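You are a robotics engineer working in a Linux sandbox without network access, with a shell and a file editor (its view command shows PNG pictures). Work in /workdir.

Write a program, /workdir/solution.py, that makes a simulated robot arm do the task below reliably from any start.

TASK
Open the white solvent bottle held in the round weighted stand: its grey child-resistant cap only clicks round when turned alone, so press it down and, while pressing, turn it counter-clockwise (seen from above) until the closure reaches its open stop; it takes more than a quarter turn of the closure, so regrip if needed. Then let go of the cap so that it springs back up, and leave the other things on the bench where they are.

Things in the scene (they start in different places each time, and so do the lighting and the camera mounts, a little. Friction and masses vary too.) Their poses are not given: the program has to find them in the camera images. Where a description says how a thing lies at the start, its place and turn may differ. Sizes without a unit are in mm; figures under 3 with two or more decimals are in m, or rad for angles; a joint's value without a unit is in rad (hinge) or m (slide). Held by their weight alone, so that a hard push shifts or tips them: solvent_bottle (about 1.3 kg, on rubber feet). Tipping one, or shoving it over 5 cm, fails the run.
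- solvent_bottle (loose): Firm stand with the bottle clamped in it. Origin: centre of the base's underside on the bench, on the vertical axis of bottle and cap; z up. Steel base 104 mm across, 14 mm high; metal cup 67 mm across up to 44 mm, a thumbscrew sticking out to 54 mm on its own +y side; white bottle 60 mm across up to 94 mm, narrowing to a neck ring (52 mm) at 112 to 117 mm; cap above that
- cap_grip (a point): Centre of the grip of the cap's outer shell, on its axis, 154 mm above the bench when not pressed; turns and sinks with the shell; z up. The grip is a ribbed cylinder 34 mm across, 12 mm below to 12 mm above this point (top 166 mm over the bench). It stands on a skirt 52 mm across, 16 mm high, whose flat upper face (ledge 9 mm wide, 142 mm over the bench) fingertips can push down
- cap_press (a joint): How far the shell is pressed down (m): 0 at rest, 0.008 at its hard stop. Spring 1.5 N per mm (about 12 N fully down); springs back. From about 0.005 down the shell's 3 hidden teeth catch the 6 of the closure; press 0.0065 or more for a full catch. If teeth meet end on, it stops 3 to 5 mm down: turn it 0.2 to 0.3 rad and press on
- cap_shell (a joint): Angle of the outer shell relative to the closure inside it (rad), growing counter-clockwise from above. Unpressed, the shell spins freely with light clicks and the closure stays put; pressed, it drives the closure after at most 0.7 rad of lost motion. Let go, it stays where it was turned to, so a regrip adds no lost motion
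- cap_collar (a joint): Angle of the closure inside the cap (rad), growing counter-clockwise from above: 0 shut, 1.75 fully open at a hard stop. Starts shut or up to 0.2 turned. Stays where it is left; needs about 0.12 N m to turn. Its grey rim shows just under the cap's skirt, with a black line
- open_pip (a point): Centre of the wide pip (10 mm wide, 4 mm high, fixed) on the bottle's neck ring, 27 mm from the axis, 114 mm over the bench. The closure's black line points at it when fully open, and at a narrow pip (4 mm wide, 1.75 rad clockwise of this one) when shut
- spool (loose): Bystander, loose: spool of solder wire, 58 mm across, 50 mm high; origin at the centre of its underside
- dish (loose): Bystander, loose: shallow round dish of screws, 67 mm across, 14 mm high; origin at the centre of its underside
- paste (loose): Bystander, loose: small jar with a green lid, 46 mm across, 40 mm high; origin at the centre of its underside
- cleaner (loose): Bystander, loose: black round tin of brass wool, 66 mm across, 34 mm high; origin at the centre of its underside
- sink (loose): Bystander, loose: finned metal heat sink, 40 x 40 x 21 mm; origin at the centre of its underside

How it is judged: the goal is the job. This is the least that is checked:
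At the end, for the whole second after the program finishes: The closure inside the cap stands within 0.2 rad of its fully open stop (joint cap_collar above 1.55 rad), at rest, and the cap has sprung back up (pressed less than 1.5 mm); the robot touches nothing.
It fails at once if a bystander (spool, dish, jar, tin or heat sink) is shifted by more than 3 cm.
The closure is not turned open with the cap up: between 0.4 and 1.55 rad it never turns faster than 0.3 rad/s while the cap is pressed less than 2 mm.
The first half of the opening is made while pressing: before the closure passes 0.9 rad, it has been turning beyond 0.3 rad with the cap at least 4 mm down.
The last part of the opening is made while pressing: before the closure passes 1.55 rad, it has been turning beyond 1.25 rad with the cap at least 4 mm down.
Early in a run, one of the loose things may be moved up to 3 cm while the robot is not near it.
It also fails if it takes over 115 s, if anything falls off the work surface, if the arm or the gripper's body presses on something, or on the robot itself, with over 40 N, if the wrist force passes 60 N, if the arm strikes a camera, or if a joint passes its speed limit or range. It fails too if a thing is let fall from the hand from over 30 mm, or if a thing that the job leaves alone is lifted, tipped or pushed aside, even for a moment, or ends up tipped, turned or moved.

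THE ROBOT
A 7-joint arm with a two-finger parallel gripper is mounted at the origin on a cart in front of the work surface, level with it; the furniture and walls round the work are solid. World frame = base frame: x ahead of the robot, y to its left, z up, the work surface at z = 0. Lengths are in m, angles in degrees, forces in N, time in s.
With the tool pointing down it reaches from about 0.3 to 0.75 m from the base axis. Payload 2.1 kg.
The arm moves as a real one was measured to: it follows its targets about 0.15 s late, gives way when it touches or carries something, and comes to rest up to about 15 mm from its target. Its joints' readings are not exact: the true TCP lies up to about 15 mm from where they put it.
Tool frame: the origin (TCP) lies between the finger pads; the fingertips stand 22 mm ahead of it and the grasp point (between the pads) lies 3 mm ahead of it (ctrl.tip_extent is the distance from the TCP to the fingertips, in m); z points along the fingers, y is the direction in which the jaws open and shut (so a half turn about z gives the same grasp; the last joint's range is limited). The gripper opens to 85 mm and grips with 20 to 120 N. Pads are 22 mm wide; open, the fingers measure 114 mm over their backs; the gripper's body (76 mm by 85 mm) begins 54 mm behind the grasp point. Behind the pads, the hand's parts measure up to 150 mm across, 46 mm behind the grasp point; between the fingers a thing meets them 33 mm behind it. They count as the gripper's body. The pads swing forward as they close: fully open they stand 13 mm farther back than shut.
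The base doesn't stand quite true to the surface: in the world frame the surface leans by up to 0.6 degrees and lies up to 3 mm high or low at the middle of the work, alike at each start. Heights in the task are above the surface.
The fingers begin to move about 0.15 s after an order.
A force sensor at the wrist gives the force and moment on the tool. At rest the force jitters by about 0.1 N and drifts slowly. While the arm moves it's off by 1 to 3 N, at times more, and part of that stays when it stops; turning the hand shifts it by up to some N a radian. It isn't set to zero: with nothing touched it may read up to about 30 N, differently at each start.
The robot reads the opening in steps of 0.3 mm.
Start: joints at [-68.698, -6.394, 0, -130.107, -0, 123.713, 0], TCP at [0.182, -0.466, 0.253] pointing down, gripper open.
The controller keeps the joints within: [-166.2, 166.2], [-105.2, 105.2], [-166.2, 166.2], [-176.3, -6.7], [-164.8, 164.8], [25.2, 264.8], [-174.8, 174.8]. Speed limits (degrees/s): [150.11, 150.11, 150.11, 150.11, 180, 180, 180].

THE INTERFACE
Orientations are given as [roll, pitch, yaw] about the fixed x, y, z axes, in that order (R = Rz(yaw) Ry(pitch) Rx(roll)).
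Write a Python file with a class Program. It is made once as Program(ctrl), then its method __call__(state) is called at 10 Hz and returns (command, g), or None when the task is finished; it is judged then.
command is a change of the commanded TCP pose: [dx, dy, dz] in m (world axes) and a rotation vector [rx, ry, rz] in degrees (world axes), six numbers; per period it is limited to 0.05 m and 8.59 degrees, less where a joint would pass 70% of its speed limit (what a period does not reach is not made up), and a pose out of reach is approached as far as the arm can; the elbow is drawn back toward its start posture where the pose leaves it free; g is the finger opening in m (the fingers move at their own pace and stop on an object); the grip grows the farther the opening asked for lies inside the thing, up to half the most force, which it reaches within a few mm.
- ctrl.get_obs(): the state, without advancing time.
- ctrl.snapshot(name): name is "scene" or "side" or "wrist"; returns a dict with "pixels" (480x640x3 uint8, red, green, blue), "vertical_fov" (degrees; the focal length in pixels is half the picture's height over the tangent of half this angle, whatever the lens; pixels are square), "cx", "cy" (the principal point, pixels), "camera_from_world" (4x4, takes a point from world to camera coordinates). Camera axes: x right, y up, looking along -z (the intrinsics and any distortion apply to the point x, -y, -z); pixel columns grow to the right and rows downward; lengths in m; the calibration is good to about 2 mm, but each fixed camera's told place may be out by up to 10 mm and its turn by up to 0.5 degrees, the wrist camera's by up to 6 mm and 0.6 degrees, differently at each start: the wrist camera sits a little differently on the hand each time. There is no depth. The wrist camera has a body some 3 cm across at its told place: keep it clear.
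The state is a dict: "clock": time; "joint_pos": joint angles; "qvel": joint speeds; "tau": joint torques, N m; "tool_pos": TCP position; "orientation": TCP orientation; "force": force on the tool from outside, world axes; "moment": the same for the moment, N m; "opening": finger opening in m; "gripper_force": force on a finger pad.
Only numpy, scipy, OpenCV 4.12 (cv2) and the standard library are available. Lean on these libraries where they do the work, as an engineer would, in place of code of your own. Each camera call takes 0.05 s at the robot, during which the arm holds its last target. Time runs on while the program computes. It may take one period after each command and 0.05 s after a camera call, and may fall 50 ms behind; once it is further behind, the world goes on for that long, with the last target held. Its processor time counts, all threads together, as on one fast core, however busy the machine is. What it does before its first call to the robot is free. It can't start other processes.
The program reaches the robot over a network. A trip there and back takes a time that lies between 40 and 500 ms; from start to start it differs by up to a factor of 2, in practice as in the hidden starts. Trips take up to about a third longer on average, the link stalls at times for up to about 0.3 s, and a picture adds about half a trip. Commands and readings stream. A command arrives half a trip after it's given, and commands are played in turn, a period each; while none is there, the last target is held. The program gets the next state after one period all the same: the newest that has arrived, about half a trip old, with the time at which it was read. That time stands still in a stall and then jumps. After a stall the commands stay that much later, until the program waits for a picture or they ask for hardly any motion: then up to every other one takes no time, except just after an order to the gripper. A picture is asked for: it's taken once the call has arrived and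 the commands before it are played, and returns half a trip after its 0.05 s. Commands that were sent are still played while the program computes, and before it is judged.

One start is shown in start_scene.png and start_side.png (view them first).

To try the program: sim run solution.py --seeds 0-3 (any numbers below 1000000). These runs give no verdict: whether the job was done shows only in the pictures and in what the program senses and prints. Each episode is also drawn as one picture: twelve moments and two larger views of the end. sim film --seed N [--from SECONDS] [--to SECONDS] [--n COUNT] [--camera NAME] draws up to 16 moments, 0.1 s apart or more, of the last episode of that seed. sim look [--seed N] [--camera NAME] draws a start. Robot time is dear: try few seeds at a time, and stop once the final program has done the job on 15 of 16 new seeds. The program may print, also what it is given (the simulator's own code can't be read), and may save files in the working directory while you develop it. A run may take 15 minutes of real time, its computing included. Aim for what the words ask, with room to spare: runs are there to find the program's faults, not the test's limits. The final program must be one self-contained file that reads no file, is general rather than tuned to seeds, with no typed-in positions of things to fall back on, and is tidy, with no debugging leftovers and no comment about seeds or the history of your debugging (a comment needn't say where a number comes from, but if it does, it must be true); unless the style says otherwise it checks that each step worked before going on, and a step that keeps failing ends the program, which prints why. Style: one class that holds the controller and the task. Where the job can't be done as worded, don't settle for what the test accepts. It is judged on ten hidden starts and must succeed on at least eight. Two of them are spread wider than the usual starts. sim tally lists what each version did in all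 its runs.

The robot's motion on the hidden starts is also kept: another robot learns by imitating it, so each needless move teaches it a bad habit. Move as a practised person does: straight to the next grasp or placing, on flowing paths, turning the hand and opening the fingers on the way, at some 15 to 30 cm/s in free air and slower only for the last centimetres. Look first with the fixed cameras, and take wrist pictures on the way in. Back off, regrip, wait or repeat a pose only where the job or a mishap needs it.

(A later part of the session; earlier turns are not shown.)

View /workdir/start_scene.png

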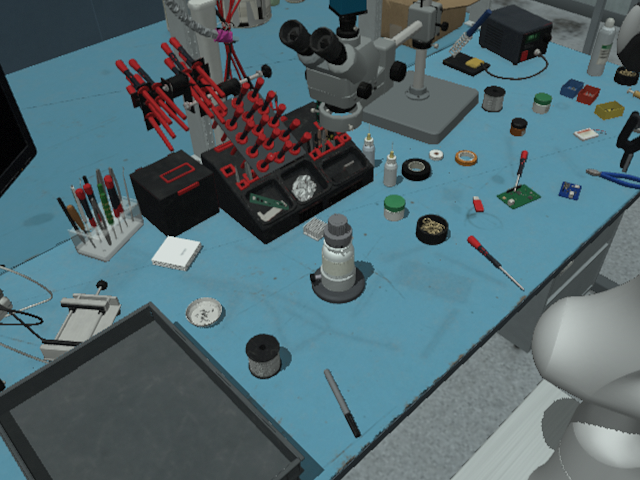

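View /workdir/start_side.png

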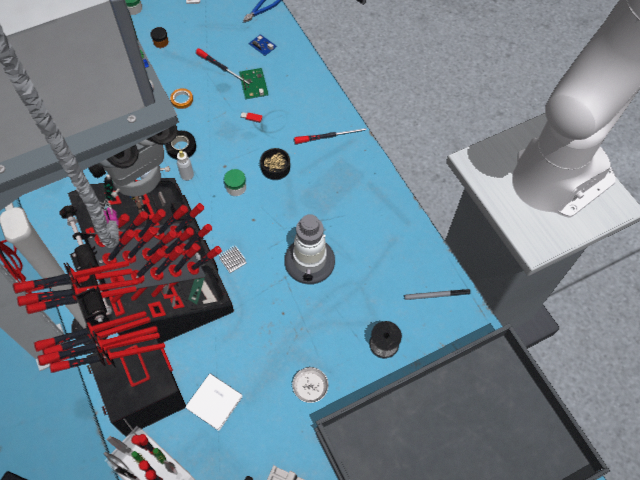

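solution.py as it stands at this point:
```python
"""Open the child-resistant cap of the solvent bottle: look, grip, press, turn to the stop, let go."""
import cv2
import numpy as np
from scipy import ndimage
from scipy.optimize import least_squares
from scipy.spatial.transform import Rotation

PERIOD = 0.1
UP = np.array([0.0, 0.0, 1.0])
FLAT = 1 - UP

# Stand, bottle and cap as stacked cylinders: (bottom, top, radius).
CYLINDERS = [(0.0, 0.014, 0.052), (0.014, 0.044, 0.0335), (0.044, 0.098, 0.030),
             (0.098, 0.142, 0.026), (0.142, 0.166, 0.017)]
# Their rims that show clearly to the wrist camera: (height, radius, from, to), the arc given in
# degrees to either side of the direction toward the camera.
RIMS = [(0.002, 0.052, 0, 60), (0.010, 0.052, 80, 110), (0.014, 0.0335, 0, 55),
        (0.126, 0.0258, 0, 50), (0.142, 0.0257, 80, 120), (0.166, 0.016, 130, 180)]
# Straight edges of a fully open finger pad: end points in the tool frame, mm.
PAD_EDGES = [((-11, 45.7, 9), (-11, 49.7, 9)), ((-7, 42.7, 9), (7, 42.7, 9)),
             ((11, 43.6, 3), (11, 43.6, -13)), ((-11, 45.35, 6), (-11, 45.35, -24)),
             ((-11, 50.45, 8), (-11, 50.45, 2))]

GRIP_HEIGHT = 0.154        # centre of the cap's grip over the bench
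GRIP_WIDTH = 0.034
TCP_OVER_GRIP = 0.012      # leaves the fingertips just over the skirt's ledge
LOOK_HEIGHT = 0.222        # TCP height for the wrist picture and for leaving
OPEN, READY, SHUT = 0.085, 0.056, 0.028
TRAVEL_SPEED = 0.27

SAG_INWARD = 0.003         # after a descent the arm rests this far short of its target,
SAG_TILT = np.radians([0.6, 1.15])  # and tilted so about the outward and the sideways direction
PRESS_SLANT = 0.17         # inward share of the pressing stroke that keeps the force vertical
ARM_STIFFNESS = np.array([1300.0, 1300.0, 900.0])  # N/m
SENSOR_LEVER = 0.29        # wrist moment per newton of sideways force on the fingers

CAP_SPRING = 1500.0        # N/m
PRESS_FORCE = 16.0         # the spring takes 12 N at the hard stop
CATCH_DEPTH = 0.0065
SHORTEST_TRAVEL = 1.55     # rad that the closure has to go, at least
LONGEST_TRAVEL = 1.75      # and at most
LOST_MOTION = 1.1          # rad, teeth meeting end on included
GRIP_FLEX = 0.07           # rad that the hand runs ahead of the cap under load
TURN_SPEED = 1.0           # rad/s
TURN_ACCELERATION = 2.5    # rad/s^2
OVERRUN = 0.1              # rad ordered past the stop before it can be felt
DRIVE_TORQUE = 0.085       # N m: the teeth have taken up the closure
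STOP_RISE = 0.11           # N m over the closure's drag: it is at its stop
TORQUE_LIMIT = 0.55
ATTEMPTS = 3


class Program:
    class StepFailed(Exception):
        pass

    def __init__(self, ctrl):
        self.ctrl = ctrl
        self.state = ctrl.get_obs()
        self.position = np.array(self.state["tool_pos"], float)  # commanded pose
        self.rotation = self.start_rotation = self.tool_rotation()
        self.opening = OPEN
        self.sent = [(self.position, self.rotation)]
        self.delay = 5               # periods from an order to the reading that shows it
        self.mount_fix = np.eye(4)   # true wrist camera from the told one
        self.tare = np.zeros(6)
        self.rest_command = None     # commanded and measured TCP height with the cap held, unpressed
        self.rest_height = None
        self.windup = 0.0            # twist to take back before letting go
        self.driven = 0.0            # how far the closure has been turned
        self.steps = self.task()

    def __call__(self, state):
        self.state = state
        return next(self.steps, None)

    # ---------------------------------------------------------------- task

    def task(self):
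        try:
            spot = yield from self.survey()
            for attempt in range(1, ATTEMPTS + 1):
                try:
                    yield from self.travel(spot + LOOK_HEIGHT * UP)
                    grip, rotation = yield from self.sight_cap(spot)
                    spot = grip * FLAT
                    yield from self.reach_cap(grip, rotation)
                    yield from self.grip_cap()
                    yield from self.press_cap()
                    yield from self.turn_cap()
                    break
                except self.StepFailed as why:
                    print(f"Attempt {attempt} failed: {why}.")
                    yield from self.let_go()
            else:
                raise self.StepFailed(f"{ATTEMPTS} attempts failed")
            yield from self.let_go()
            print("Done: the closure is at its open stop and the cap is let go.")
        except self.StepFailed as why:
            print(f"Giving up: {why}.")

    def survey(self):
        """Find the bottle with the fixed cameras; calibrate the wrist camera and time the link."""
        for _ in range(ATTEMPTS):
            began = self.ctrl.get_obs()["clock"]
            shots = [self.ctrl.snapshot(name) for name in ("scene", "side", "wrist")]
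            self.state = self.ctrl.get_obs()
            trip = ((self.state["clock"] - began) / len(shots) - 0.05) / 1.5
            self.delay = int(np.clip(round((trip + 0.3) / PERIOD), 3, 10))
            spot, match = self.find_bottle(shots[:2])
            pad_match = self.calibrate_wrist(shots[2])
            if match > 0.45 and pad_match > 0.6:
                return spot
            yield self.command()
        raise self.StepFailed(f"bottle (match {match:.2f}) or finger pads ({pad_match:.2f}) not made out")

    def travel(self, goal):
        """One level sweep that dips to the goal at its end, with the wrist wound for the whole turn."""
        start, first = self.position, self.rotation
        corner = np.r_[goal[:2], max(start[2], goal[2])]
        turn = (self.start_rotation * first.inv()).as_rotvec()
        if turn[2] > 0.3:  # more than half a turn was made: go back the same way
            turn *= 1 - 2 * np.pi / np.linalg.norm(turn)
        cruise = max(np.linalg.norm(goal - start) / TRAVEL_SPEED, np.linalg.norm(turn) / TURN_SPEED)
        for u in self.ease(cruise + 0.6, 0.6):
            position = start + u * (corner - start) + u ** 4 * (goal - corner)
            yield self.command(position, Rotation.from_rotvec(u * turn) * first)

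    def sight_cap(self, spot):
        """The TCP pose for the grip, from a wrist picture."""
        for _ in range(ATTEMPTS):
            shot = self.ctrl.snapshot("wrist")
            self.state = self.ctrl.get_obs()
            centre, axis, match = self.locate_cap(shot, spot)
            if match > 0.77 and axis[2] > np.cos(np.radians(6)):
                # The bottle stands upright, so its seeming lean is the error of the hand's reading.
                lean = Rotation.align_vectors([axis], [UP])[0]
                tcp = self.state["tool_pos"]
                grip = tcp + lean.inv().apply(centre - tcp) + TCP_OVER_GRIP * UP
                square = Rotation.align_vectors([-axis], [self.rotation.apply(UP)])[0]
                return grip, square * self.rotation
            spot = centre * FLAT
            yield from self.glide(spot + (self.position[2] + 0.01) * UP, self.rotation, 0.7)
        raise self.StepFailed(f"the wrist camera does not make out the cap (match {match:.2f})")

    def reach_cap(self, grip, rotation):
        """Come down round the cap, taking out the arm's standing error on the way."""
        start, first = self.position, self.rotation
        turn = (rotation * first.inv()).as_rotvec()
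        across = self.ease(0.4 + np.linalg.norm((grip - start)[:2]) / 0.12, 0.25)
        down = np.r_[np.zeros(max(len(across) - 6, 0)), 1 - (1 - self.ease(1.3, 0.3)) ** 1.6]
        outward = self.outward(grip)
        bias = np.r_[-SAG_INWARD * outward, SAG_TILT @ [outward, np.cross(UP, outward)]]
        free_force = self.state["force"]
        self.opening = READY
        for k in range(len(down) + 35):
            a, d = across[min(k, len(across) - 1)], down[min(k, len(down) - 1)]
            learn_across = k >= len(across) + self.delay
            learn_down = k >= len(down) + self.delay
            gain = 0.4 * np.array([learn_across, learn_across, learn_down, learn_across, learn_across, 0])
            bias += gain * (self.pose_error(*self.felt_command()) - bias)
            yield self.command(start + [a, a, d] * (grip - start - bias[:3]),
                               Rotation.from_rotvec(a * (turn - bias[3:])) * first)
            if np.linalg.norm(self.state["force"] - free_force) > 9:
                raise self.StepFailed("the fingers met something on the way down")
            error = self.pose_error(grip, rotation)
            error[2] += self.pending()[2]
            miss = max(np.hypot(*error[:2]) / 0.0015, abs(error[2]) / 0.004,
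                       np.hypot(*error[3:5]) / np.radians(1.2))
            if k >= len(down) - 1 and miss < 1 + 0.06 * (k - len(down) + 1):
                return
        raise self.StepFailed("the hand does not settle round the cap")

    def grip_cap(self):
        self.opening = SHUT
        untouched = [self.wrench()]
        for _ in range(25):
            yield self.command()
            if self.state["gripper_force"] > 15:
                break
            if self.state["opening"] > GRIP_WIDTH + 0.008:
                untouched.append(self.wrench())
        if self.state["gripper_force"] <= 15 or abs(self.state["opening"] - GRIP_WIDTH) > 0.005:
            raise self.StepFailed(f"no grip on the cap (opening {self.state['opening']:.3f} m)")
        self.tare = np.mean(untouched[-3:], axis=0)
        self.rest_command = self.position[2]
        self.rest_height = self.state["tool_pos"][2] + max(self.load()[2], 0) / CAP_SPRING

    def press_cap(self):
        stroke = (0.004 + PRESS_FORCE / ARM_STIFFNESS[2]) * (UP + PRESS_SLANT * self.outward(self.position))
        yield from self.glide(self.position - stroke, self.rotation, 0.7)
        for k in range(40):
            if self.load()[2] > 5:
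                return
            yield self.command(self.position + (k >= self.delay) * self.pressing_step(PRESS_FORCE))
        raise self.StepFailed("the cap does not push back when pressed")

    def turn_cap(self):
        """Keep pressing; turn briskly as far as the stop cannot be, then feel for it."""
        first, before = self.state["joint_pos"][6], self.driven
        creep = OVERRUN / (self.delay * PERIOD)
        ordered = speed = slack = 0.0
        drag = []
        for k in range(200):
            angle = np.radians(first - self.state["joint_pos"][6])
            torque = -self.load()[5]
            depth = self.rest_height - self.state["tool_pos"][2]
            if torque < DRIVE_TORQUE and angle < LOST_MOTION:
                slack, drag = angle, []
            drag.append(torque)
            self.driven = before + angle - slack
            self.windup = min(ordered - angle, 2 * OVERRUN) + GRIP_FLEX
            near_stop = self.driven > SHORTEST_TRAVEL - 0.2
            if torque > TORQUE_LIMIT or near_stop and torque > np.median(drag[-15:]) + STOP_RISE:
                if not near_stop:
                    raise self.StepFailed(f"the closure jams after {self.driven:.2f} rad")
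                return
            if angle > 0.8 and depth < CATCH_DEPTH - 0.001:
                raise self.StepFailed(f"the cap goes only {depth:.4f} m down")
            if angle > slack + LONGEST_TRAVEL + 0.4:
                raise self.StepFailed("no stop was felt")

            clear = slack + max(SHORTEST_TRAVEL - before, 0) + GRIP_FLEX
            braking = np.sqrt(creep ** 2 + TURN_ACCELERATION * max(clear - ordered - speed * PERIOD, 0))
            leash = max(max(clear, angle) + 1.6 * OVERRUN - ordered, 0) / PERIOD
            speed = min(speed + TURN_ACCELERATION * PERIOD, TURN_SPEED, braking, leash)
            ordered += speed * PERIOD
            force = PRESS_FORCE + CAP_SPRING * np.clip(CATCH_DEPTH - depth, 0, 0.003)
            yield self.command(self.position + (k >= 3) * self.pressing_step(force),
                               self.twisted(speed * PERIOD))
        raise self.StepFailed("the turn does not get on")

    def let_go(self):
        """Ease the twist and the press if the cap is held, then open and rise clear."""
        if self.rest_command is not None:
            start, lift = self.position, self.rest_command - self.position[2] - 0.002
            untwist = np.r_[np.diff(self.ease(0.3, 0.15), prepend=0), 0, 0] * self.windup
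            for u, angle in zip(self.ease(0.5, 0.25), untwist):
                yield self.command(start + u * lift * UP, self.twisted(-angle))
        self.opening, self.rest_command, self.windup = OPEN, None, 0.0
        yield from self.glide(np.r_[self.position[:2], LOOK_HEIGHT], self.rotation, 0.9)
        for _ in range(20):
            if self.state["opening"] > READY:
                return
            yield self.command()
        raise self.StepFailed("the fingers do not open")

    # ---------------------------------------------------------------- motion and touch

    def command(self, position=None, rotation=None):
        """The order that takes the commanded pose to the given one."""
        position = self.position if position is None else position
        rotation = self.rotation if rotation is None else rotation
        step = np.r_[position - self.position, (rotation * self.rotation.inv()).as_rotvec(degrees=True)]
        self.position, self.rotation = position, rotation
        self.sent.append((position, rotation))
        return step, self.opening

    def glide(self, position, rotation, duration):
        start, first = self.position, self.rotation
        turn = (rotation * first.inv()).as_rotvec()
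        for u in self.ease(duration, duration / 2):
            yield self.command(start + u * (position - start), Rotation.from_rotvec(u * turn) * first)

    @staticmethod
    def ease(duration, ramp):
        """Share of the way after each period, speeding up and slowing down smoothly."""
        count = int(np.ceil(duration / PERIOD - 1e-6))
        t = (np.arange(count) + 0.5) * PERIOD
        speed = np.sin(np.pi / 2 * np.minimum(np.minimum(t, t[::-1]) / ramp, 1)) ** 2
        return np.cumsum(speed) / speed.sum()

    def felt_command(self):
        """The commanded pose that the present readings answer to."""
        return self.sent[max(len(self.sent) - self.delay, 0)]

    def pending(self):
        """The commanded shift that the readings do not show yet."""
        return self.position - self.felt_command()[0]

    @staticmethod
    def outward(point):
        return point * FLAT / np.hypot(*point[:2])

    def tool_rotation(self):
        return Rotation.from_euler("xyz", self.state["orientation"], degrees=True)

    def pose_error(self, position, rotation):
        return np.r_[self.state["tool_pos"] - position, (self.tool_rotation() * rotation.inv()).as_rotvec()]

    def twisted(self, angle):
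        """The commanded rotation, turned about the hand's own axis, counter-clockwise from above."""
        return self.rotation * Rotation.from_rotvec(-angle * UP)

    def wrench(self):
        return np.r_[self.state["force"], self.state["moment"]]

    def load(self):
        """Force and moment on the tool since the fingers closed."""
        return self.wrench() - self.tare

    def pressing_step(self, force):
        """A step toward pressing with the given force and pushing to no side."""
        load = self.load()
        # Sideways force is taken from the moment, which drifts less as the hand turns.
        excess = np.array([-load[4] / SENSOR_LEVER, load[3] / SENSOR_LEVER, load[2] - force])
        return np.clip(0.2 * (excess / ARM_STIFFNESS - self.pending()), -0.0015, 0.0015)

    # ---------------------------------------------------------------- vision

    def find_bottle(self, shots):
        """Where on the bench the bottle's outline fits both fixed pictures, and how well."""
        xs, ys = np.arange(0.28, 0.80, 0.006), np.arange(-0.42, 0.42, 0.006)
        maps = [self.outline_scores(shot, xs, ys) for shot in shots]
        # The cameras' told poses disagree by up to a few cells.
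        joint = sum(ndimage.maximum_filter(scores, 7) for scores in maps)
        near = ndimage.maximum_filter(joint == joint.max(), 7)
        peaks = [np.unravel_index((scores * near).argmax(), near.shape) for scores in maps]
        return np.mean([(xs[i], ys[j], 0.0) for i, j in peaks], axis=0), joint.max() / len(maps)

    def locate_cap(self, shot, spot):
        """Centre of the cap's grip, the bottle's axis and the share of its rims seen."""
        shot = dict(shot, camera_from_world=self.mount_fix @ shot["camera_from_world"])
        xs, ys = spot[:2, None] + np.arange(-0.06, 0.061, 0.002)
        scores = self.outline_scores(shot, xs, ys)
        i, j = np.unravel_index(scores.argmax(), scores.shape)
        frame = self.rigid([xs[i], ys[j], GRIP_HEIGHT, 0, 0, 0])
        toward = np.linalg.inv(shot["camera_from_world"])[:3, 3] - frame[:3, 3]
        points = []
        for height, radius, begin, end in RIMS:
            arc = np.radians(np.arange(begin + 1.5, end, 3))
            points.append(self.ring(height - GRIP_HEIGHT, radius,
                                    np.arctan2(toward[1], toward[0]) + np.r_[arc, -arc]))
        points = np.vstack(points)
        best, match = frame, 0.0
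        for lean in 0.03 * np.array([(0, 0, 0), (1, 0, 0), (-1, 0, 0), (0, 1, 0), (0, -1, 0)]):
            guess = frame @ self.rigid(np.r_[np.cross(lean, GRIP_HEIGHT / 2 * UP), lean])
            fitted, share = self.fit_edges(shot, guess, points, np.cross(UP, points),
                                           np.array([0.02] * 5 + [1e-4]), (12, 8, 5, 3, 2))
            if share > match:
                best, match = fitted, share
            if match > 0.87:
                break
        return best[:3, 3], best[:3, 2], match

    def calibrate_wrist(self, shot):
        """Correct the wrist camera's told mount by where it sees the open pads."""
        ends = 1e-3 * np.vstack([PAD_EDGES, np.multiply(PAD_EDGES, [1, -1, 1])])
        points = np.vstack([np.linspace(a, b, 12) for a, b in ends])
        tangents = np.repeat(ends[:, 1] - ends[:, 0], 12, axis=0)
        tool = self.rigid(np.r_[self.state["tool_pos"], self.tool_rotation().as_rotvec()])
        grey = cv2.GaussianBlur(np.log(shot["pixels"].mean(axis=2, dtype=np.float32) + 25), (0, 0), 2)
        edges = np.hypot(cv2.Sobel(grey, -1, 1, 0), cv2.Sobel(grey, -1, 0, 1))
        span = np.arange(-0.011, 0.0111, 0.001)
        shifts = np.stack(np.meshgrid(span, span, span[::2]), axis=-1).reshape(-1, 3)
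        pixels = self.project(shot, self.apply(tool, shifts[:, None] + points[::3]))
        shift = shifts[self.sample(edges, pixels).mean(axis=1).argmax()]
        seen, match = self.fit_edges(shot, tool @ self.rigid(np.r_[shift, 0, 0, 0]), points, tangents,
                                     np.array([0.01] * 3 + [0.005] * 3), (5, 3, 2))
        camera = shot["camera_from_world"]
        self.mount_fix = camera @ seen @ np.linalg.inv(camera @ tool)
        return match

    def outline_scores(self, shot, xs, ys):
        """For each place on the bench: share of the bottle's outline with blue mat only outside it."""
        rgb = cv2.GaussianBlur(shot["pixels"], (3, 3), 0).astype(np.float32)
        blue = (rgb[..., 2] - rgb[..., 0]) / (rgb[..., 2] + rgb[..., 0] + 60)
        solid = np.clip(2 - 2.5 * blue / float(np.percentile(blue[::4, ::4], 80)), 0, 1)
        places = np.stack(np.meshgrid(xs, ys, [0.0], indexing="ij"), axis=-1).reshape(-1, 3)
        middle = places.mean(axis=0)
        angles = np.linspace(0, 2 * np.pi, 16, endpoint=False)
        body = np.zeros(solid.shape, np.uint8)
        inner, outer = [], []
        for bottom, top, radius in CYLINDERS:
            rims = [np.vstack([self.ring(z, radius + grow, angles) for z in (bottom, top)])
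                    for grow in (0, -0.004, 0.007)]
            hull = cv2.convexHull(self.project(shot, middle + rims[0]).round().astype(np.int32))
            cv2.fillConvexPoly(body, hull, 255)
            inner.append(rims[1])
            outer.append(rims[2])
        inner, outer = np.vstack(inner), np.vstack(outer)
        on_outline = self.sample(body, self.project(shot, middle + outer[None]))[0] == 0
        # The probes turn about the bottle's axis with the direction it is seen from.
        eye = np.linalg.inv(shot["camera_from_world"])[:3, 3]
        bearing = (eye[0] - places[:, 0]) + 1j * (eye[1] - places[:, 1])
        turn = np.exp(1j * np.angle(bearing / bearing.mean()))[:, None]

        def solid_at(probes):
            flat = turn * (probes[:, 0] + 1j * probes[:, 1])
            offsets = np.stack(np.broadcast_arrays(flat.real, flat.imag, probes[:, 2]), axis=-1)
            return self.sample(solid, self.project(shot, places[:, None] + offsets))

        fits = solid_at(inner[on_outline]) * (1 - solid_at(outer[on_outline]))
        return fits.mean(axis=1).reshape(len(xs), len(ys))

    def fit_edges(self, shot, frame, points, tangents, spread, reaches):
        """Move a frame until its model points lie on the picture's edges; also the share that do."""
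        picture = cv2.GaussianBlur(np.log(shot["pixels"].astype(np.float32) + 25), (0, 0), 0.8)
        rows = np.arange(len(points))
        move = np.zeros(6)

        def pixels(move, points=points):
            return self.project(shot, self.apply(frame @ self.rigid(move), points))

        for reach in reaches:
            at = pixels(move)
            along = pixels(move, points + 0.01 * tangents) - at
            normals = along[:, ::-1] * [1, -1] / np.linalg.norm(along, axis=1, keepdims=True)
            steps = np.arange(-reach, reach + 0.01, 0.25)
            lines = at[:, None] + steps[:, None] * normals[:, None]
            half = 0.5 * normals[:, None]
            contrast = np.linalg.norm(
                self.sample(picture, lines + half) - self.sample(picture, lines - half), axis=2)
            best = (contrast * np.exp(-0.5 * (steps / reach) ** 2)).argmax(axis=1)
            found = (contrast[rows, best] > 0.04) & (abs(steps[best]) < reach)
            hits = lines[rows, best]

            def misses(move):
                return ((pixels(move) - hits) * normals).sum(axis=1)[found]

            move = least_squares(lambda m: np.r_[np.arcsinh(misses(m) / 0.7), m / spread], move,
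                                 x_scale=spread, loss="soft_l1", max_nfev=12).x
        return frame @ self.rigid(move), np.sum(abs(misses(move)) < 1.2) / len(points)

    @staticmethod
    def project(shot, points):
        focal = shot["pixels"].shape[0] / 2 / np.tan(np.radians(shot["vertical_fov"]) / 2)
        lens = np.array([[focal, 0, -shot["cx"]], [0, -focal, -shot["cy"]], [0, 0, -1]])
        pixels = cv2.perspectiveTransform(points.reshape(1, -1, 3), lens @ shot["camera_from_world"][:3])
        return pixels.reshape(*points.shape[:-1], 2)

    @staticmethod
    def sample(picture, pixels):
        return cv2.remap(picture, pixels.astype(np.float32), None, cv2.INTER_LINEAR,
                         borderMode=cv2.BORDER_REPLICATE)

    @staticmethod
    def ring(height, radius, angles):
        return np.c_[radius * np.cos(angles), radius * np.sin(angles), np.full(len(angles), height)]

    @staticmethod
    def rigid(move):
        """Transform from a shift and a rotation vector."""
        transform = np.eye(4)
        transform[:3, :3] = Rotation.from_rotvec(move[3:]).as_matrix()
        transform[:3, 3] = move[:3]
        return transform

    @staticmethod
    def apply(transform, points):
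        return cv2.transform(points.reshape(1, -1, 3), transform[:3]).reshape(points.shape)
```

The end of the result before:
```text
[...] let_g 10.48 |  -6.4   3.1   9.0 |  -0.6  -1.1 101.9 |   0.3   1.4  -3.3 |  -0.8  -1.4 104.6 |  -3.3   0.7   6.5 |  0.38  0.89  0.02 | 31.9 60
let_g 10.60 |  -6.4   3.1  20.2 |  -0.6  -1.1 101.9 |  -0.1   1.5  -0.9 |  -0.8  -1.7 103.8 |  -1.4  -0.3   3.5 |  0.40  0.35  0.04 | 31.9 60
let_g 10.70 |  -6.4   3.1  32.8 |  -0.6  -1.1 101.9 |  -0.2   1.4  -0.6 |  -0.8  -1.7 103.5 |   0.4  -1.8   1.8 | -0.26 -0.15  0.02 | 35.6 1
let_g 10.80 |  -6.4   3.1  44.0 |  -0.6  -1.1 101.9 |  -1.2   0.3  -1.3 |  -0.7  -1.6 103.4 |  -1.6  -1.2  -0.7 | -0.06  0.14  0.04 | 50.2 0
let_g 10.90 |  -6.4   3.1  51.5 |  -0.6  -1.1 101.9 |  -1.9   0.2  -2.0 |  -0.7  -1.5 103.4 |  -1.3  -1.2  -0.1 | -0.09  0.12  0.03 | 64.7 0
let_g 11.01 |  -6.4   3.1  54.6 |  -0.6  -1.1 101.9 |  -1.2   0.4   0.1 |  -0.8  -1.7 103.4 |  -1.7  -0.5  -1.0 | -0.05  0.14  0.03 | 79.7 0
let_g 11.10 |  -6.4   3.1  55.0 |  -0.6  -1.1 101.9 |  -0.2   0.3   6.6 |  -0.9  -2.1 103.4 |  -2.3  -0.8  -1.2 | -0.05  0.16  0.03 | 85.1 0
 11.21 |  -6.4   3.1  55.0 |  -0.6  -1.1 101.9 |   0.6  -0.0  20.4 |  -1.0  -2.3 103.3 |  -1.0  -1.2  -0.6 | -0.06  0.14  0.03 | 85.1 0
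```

```bash
cd /workdir; python3 - <<'E'
import pickle,numpy as np
np.set_printoptions(precision=2,suppress=True,linewidth=200)
d=pickle.load(open('data/run_500_-48.pkl','rb'))
for i,(n,st,p,q,o) in enumerate(d['log']):
    if i%3==0 and (i<45 or i>120) or 45<=i<=120 and i%4==0: print(i,n[:5],'%.2f'%st['clock'],'q7 %.1f'%st['joint_pos'][6],st['force'],st['moment'],'tau7 %.2f'%st['tau'][6],'%.0f'%st['gripper_force'])
import glob
for f in glob.glob('old/run*')+glob.glob('data/run*'):
    d=pickle.load(open(f,'rb')); L=[l for l in d['log'] if l[0]=='turn_cap'][:45:3]
    print(f,'\n q7 ',np.array([l[1]['joint_pos'][6] for l in L]).round(0),'\n Mz ',np.array([l[1]['moment'][2]-d['tare'][5] for l in L]),'\n tau',np.array([l[1]['tau'][6] for l in L]), d['log'][-1][1]['moment'][2]-d['tare'][5])
E
```

```bash
cd /workdir; sim film --seed 5 --from 8 --to 15.5 --n 16 --camera wrist
```

```text
0 trave 0.00 q7 -0.0 [ 1.06 -5.67 -1.12] [-0.38 -0.04 -0.17] tau7 -0.02 0
3 trave 1.78 q7 -0.0 [ 0.96 -5.78 -1.03] [-0.39 -0.03 -0.18] tau7 -0.09 0
6 trave 2.09 q7 -0.0 [ 0.76 -6.15 -0.58] [-0.42  0.04 -0.16] tau7 0.20 0
9 trave 2.40 q7 3.2 [-0.27 -8.28 -1.08] [-0.49  0.   -0.17] tau7 0.60 0
12 trave 2.69 q7 10.9 [ 1.69 -5.74 -0.33] [-0.4  -0.07 -0.16] tau7 0.54 0
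15 trave 3.00 q7 19.4 [ 1.39 -7.52 -0.48] [-0.42 -0.05 -0.16] tau7 0.53 0
18 trave 3.27 q7 27.7 [ 0.34 -5.52  0.74] [-0.43 -0.08 -0.16] tau7 0.49 0
21 trave 3.60 q7 38.1 [ 0.01 -4.98 -1.55] [-0.38 -0.07 -0.16] tau7 0.50 0
24 trave 3.90 q7 48.2 [ 1.52 -5.12 -2.59] [-0.4  -0.06 -0.16] tau7 0.49 0
27 reach 4.67 q7 60.5 [ 1.38 -6.04 -1.06] [-0.43 -0.09 -0.17] tau7 0.42 0
30 reach 4.97 q7 60.5 [ 1.   -5.65 -1.41] [-0.41 -0.08 -0.17] tau7 0.51 0
33 reach 5.27 q7 62.0 [ 1.39 -5.74 -0.4 ] [-0.37 -0.09 -0.16] tau7 0.56 0
36 reach 5.57 q7 63.8 [ 1.64 -6.08 -1.32] [-0.36 -0.07 -0.17] tau7 0.53 0
39 grip_ 5.88 q7 64.6 [ 0.86 -6.11 -0.67] [-0.35 -0.07 -0.17] tau7 0.48 0
42 grip_ 6.17 q7 64.9 [ 1.27 -6.01 -1.25] [-0.35 -0.06 -0.17] tau7 0.42 0
48 press 6.76 q7 64.9 [ 0.67 -5.92 -0.2 ] [-0.34  0.08 -0.18] tau7 0.40 59
52 press 7.17 q7 64.9 [ 0.95 -5.58  0.76] [-0.31 -0.05 -0.18] tau7 0.53 59
56 turn_ 7.55 q7 65.2 [-2.27 -4.79 15.07] [-0.15  1.   -0.17] tau7 0.55 61
60 turn_ 7.94 q7 65.0 [-1.85 -5.32 16.21] [-0.29  1.   -0.19] tau7 -0.59 61
64 turn_ 8.35 q7 48.1 [-1.03 -4.46 15.  ] [-0.01  0.75 -0.26] tau7 -0.59 61
68 turn_ 8.77 q7 24.4 [-0.6  -4.37 15.36] [ 0.07  0.71 -0.14] tau7 -0.55 61
72 turn_ 9.16 q7 1.9 [-1.46 -4.69 15.63] [ 0.12  0.59 -0.04] tau7 -0.58 61
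76 turn_ 9.55 q7 -20.6 [-0.51 -5.21 14.23] [0.14 0.49 0.06] tau7 -0.58 61
80 turn_ 9.95 q7 -43.2 [-0.63 -4.98 14.23] [ 0.19  0.36 -0.41] tau7 -1.05 61
84 turn_ 10.37 q7 -65.1 [-0.1  -6.6  14.53] [-0.21  0.25 -0.31] tau7 -1.00 61
88 turn_ 10.77 q7 -79.2 [ 1.56 -6.95 14.25] [-0.44  0.18  0.28] tau7 -0.38 61
92 turn_ 11.16 q7 -84.2 [ 1.28 -7.1  14.81] [-0.42  0.23  0.28] tau7 -0.52 61
96 turn_ 11.55 q7 -88.0 [ 1.28 -7.33 14.89] [-0.42  0.15  0.28] tau7 -0.45 61
100 turn_ 11.97 q7 -92.0 [ 1.65 -6.94 14.86] [-0.39  0.08  0.27] tau7 -0.49 61
104 turn_ 12.38 q7 -95.9 [ 1.86 -7.17 14.71] [-0.4   0.03  0.27] tau7 -0.49 61
108 turn_ 12.72 q7 -99.1 [ 1.88 -6.85 14.78] [-0.4   0.01  0.25] tau7 -0.51 61
112 turn_ 13.17 q7 -103.4 [ 1.68 -6.78 14.22] [-0.41 -0.01  0.25] tau7 -0.46 61
116 turn_ 13.57 q7 -107.3 [ 1.59 -6.9  15.23] [-0.38 -0.04  0.22] tau7 -0.49 61
120 turn_ 13.93 q7 -110.8 [ 2.35 -6.99 15.13] [-0.39 -0.04  0.23] tau7 -0.52 61
123 turn_ 14.25 q7 -113.8 [ 2.41 -6.9  14.55] [-0.37 -0.05  0.21] tau7 -0.48 61
126 let_g 14.57 q7 -116.7 [ 2.12 -7.06 14.69] [-0.44 -0.07  0.14] tau7 -0.52 61
129 let_g 14.86 q7 -119.2 [ 2.14 -6.84 14.95] [-0.32 -0.1  -0.03] tau7 -0.70 61
132 let_g 15.17 q7 -117.9 [ 2.39 -6.05  9.65] [-0.09 -0.22  0.2 ] tau7 0.43 60
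135 let_g 15.46 q7 -113.2 [ 2.34 -6.41  2.24] [-0.19 -0.03  0.23] tau7 0.52 60
138 let_g 15.76 q7 -112.9 [ 1.38 -7.27 -2.02] [-0.46 -0.03  0.22] tau7 0.48 0
141 trave 16.07 q7 -112.9 [ 1.47 -7.61 -1.18] [-0.43 -0.03  0.22] tau7 0.31 0
144 trave 16.35 q7 -112.9 [ 1.39 -7.54 -0.27] [-0.45 -0.02  0.23] tau7 0.28 0
147 trave 16.66 q7 -112.3 [ 1.45 -7.42 -1.02] [-0.44 -0.03  0.22] tau7 0.52 0
150 trave 16.96 q7 -103.4 [ 1.69 -7.23 -0.85] [-0.44 -0.03  0.26] tau7 0.57 0
153 trave 17.26 q7 -87.6 [ 1.88 -7.48 -0.2 ] [-0.44 -0.01  0.27] tau7 0.43 0
156 trave 17.54 q7 -71.9 [ 0.85 -7.42 -0.84] [-0.44  0.    0.29] tau7 0.43 0
159 trave 17.87 q7 -53.9 [ 0.76 -8.11 -2.15] [-0.43 -0.    0.29] tau7 0.47 0
162 trave 18.17 q7 -37.4 [ 0.49 -7.12 -0.55] [-0.4   0.01  0.24] tau7 0.38 0
165 trave 18.47 q7 -21.1 [ 1.48 -6.89 -1.27] [-0.4   0.01  0.2 ] tau7 0.42 0
168 trave 18.74 q7 -6.1 [ 0.76 -6.82 -1.11] [-0.4   0.01  0.13] tau7 0.41 0
171 trave 19.07 q7 11.5 [ 0.12 -5.73 -1.  ] [-0.4  -0.01  0.06] tau7 0.44 0
174 trave 19.37 q7 27.8 [ 1.11 -5.48 -0.99] [-0.38 -0.02 -0.03] tau7 0.43 0
177 trave 19.66 q7 43.7 [ 0.74 -4.92 -1.23] [-0.37 -0.03 -0.09] tau7 0.40 0
180 reach 20.48 q7 62.1 [ 1.01 -5.8  -1.07] [-0.37 -0.04 -0.17] tau7 0.45 0
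183 reach 20.77 q7 62.2 [ 1.05 -5.98 -1.13] [-0.37 -0.04 -0.16] tau7 0.54 0
186 reach 21.07 q7 63.5 [ 1.43 -5.37  0.29] [-0.35 -0.09 -0.17] tau7 0.46 0
189 reach 21.36 q7 64.3 [ 2.21 -5.08 -0.66] [-0.36 -0.08 -0.16] tau7 0.42 0
192 grip_ 21.68 q7 64.5 [ 1.11 -5.74 -0.88] [-0.36 -0.08 -0.17] tau7 0.38 0
195 grip_ 21.98 q7 64.5 [ 1.37 -5.87 -1.2 ] [-0.36 -0.08 -0.17] tau7 0.51 0
198 press 22.26 q7 64.5 [ 0.37 -5.34  0.36] [-0.25  0.14 -0.17] tau7 0.45 59
201 press 22.58 q7 64.5 [ 0.23 -5.89  0.4 ] [-0.34  0.13 -0.18] tau7 0.47 59
204 press 22.88 q7 64.5 [ 0.75 -5.7   0.89] [-0.35 -0.   -0.18] tau7 0.51 59
207 turn_ 23.18 q7 64.6 [ 0.09 -5.58 10.17] [-0.35  0.21 -0.17] tau7 0.56 60
210 turn_ 23.48 q7 64.7 [-2.2  -5.47 15.59] [-0.3   0.93 -0.18] tau7 0.32 61
213 turn_ 23.77 q7 64.1 [-1.96 -5.84 14.85] [-0.38  0.86 -0.21] tau7 -0.48 61
216 turn_ 24.07 q7 61.4 [-1.7  -5.78 15.33] [-0.3   0.77 -0.2 ] tau7 -0.47 61
219 turn_ 24.36 q7 58.9 [-1.77 -5.28 15.49] [-0.24  0.71 -0.38] tau7 -0.70 61
222 let_g 24.68 q7 56.3 [-0.75 -5.26 15.03] [-0.19  0.54 -0.54] tau7 -0.88 61
225 let_g 24.95 q7 54.0 [-0.49 -5.11 15.01] [-0.18  0.48 -0.69] tau7 -1.01 61
228 let_g 25.27 q7 59.2 [-3.05 -5.02  7.75] [-0.01  1.25 -0.21] tau7 0.33 60
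231 let_g 25.57 q7 61.3 [ 2.55 -4.98  0.65] [-0.16 -0.34 -0.16] tau7 0.44 1
234 let_g 25.88 q7 61.4 [ 0.74 -5.87 -1.45] [-0.35 -0.   -0.18] tau7 0.37 0
old/run_542_-18.pkl 
 q7  [ 70.  70.  69.  56.  40.  22.   7. -12. -23. -29. -33. -36. -38. -41. -43.] 
 Mz  [-0.01 -0.03 -0.05 -0.05 -0.19 -0.21 -0.22 -0.22 -0.21 -0.21 -0.21 -0.2  -0.21 -0.22 -0.2 ] 
 tau [ 0.5   0.52 -0.58 -0.47 -0.56 -0.63 -0.65 -0.53 -0.56 -0.58 -0.65 -0.64 -0.61 -0.63 -0.61] -0.024257891765537578
old/run_450_-152.pkl 
 q7  [ 51.  51.  48.  33.  17.   0. -19. -35. -46. -52. -56. -59. -61. -63. -66.] 
 Mz  [ 0.   -0.01 -0.03 -0.03 -0.17 -0.17 -0.17 -0.17 -0.18 -0.15 -0.17 -0.16 -0.15 -0.16 -0.16] 
 tau [ 0.53  0.41 -0.58 -0.44 -0.53 -0.58 -0.57 -0.57 -0.51 -0.52 -0.62 -0.51 -0.64 -0.61 -0.61] -0.03259433358827425
old/run_591_-9.pkl 
 q7  [ 72.  72.  71.  61.  44.  27.   9.  -4. -12. -16. -19. -22. -24. -26. -28.] 
 Mz  [-0.02 -0.06 -0.06 -0.18 -0.19 -0.2  -0.18 -0.19 -0.19 -0.19 -0.19 -0.2  -0.21 -0.19 -0.19] 
 tau [ 0.45  0.45 -0.71 -0.61 -0.65 -0.66 -0.37 -0.56 -0.66 -0.63 -0.68 -0.55 -0.65 -0.56 -0.59] -0.037417700943395985
old/run_526_-136.pkl 
 q7  [ 58.  58.  54.  38.  20.   3. -14. -27. -30. -32. -34. -36. -38. -39. -41.] 
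 Mz  [-0.01 -0.   -0.11 -0.15 -0.15 -0.17 -0.17 -0.18 -0.17 -0.18 -0.18 -0.18 -0.18 -0.17 -0.29] 
 tau [-0.16 -0.13 -0.66 -0.65 -0.65 -0.52 -0.5  -0.53 -0.58 -0.62 -0.63 -0.62 -0.53 -0.6  -0.73] -0.049716665141047355
old/run_631_98.pkl 
 q7  [ 83.  83.  78.  62.  46.  30.  12.  -4. -16. -22. -26. -29. -32. -36. -39.] 
 Mz  [-0.01 -0.02 -0.04 -0.05 -0.2  -0.19 -0.21 -0.22 -0.22 -0.22 -0.24 -0.24 -0.24 -0.24 -0.24] 
 tau [-0.05 -0.28 -0.59 -0.42 -0.58 -0.61 -0.58 -0.58 -0.59 -0.6  -0.69 -0.59 -0.63 -0.65 -0.63] -0.08682456763159005
data/run_447_-6.pkl 
 q7  [ 67.  68.  65.  50.  33.  16.  -2. -19. -34. -42. -47. -51.] 
 Mz  [ 0.01 -0.   -0.02 -0.03 -0.18 -0.17 -0.18 -0.16 -0.16 -0.15 -0.15 -0.26] 
 tau [ 0.48  0.3  -0.53 -0.44 -0.51 -0.57 -0.62 -0.51 -0.6  -0.64 -0.61 -0.81] -0.022041731482511047
data/run_498_-55.pkl 
 q7  [ 64.  65.  62.  47.  30.  15.  -3. -20. -31. -36. -40.] 
 Mz  [ 0.01 -0.01 -0.02 -0.2  -0.21 -0.2  -0.19 -0.15 -0.12 -0.1  -0.17] 
 tau [ 0.53  0.36 -0.55 -0.62 -0.56 -0.5  -0.61 -0.44 -0.62 -0.58 -0.7 ] 0.03319988280691544
data/run_553_3.pkl 
 q7  [ 73.  73.  70.  54.  37.  20.   3.  -9. -16. -21. -25.] 
 Mz  [-0.01 -0.05 -0.16 -0.16 -0.17 -0.16 -0.15 -0.14 -0.13 -0.13 -0.12] 
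 tau [ 0.48  0.24 -0.76 -0.63 -0.63 -0.59 -0.63 -0.59 -0.6  -0.64 -0.59] -0.0031632061259281655
data/run_500_-48.pkl 
 q7  [ 65.  65.  65.  52.  35.  18.   2. -16. -33. -49. -65. -77. -82. -85. -88.] 
 Mz  [ 0.01  0.01 -0.02 -0.09 -0.03  0.05  0.14  0.21  0.26 -0.14 -0.13  0.46  0.45  0.44  0.46] 
 tau [ 0.51  0.51 -0.59 -0.57 -0.57 -0.57 -0.58 -0.61 -0.62 -1.   -1.   -0.45 -0.45 -0.48 -0.45] 0.011393125755835926
```

```text
picture: /workdir/pics/part_0_5.png
```

```bash
cd /workdir; python3 - <<'E'
s=open('solution.py').read()
a=s.index('    def press_cap'); b=s.index('    def let_go')
s=s[:a]+'''    def press_cap(self):
        """Set the target so far down that the yielding arm holds the cap at its hard stop."""
        slant = UP + PRESS_SLANT * self.outward(self.position)
        yield from self.glide(self.position - PRESS_STROKE * slant, self.rotation, 0.7)
        for _ in range(20):
            if self.load()[2] > 5:
                return
            yield self.command()
        raise self.StepFailed("the cap does not push back when pressed")

    def turn_cap(self):
        """Keep pressing; turn briskly as far as the stop cannot be, then feel for it.

        The sensor's zero drifts as the hand turns, so the teeth's catch and the stop are
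        told by how steeply the torque rises with the angle, not by its level.
        """
        first, before = self.state["joint_pos"][6], self.driven
        lowest = self.position[2] - EXTRA_STROKE
        creep = OVERRUN / (self.delay * PERIOD)
        angle = ordered = speed = slack = catch_rise = 0.0
        angles, torques = [], []
        for _ in range(250):
            angle = max(angle, np.radians(first - self.state["joint_pos"][6]))
            angles.append(angle)
            torques.append(-self.load()[5])
            rise, sharp_rise = torques[-1] - np.interp([angle - 0.15, angle - 0.08], angles, torques)
            if rise > catch_rise and before + angle < LOST_MOTION:
                catch_rise, slack = rise, max(angle - 0.1, 0)
            self.driven = before + angle - slack
            self.windup = min(ordered - angle, 2 * OVERRUN) + 0.07
            shallow = self.rest_height - self.state["tool_pos"][2] < CATCH_DEPTH

            if shallow and angle > LOST_MOTION:
                raise self.StepFailed("the cap does not stay down far enough for the teeth to catch")
            near_stop = self.driven > SHORTEST_TRAVEL - 0.1
            if near_stop and (rise > JAM_RISE or sharp_rise > STOP_RISE and angle > 0.25):
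                return
            if rise > JAM_RISE:
                raise self.StepFailed(f"the closure jams after {self.driven:.2f} rad")
            if angle > slack + LONGEST_TRAVEL + 0.4:
                raise self.StepFailed("no stop was felt")

            clear = slack + max(SHORTEST_TRAVEL - before, 0) + 0.03
            braking = np.sqrt(creep ** 2 + TURN_ACCELERATION * max(clear - ordered - speed * PERIOD, 0))
            leash = max(max(clear, angle) + OVERRUN + 0.06 - ordered, 0) / PERIOD
            speed = min(speed + TURN_ACCELERATION * PERIOD, TURN_SPEED, braking, leash)
            ordered += speed * PERIOD
            position = self.position + self.yielding_step()
            if shallow and angle > 0.2:
                position[2] = max(position[2] - 0.002, lowest)
            yield self.command(position, self.twisted(speed * PERIOD))
        raise self.StepFailed("the turn does not get on")

'''+s[b:]
a=s.index('    def pressing_step'); b=s.index('    # ---------------------------------------------------------------- vision')
s=s[:a]+'''    def yielding_step(self):
        """A level step that eases the sideways push on the bottle, felt by its moment at the wrist."""
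        push = np.cross(UP, self.load()[3:]) / SENSOR_LEVER
        return np.clip(0.2 * (push / ARM_STIFFNESS - self.pending() * FLAT), -0.001, 0.001)

'''+s[b:]
a=s.index('PRESS_SLANT = '); b=s.index('ATTEMPTS = 3')
s=s[:a]+'''PRESS_STROKE = 0.022       # 8 mm of cap and the arm's give: about 17 N against the spring's 12 N
EXTRA_STROKE = 0.008       # added if the cap stays high
PRESS_SLANT = 0.28         # inward share of the stroke that keeps the force near vertical
ARM_STIFFNESS = 1300.0     # N/m, sideways
SENSOR_LEVER = 0.29        # wrist moment per newton of sideways force on the fingers

CAP_SPRING = 1500.0        # N/m
CATCH_DEPTH = 0.006        # as read by the arm
SHORTEST_TRAVEL = 1.55     # rad that the closure has to go, at least
LONGEST_TRAVEL = 1.75      # and at most
LOST_MOTION = 1.2          # rad within which the teeth catch, even if they meet end on
TURN_SPEED = 1.0           # rad/s
TURN_ACCELERATION = 2.5    # rad/s^2
OVERRUN = 0.08             # rad ordered past the stop before it can be felt
STOP_RISE = 0.10           # N m within 0.08 rad: the closure has met its stop
JAM_RISE = 0.32            # N m within 0.15 rad: more than the teeth's catch can be
'''+s[b:]
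open('solution.py','w').write(s)
E
cat > replay.py <<'E'
import pickle,glob,numpy as np
from solution import *
class C:
    def __init__(s,st): s.st=st
    def get_obs(s): return s.st
for f in sorted(glob.glob('old/run*')+glob.glob('data/run*')):
    d=pickle.load(open(f,'rb')); L=d['log']; i=[l[0] for l in L].index('turn_cap'); j=[l[0] for l in L].index('press_cap'); out=[]
    for drift in(-.4,0,.4):
        p=Program(C(L[i][1])); p.tare=d['tare']; p.rest_height=L[j][1]['tool_pos'][2]; g=p.turn_cap(); r='ran out'
        for l in L[i:]:
            a=np.radians(L[i][1]['joint_pos'][6]-l[1]['joint_pos'][6]); p.state=dict(l[1],moment=l[1]['moment']+[0,0,drift*a])
            try: next(g)
            except StopIteration: r='stop'; break
            except Program.StepFailed as e: r=str(e); break
        out.append('%s a=%.2f driven=%.2f'%(r,a,p.driven))
    print(f,out)
E
python3 replay.py
```

```text
data/run_447_-6.pkl ['stop a=2.07 driven=1.65', 'stop a=2.07 driven=1.65', 'stop a=2.10 driven=1.68']
data/run_498_-55.pkl ['stop a=1.82 driven=1.61', 'stop a=1.84 driven=1.63', 'stop a=1.84 driven=1.63']
data/run_500_-48.pkl ['stop a=1.89 driven=1.76', 'stop a=1.89 driven=1.76', 'stop a=1.89 driven=1.89']
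data/run_553_3.pkl ['stop a=1.76 driven=1.71', 'stop a=1.76 driven=1.71', 'stop a=1.78 driven=1.78']
old/run_450_-152.pkl ['stop a=2.20 driven=1.77', 'stop a=2.21 driven=1.79', 'no stop was felt a=2.16 driven=2.16']
old/run_526_-136.pkl ['stop a=1.72 driven=1.67', 'stop a=1.72 driven=1.68', 'stop a=1.74 driven=1.69']
old/run_542_-18.pkl ['stop a=2.17 driven=1.81', 'stop a=2.18 driven=1.82', 'stop a=2.19 driven=1.84']
old/run_591_-9.pkl ['stop a=1.83 driven=1.74', 'stop a=1.84 driven=1.75', 'stop a=1.86 driven=1.76']
old/run_631_98.pkl ['stop a=2.17 driven=1.72', 'stop a=2.19 driven=1.73', 'stop a=2.21 driven=1.76']
```

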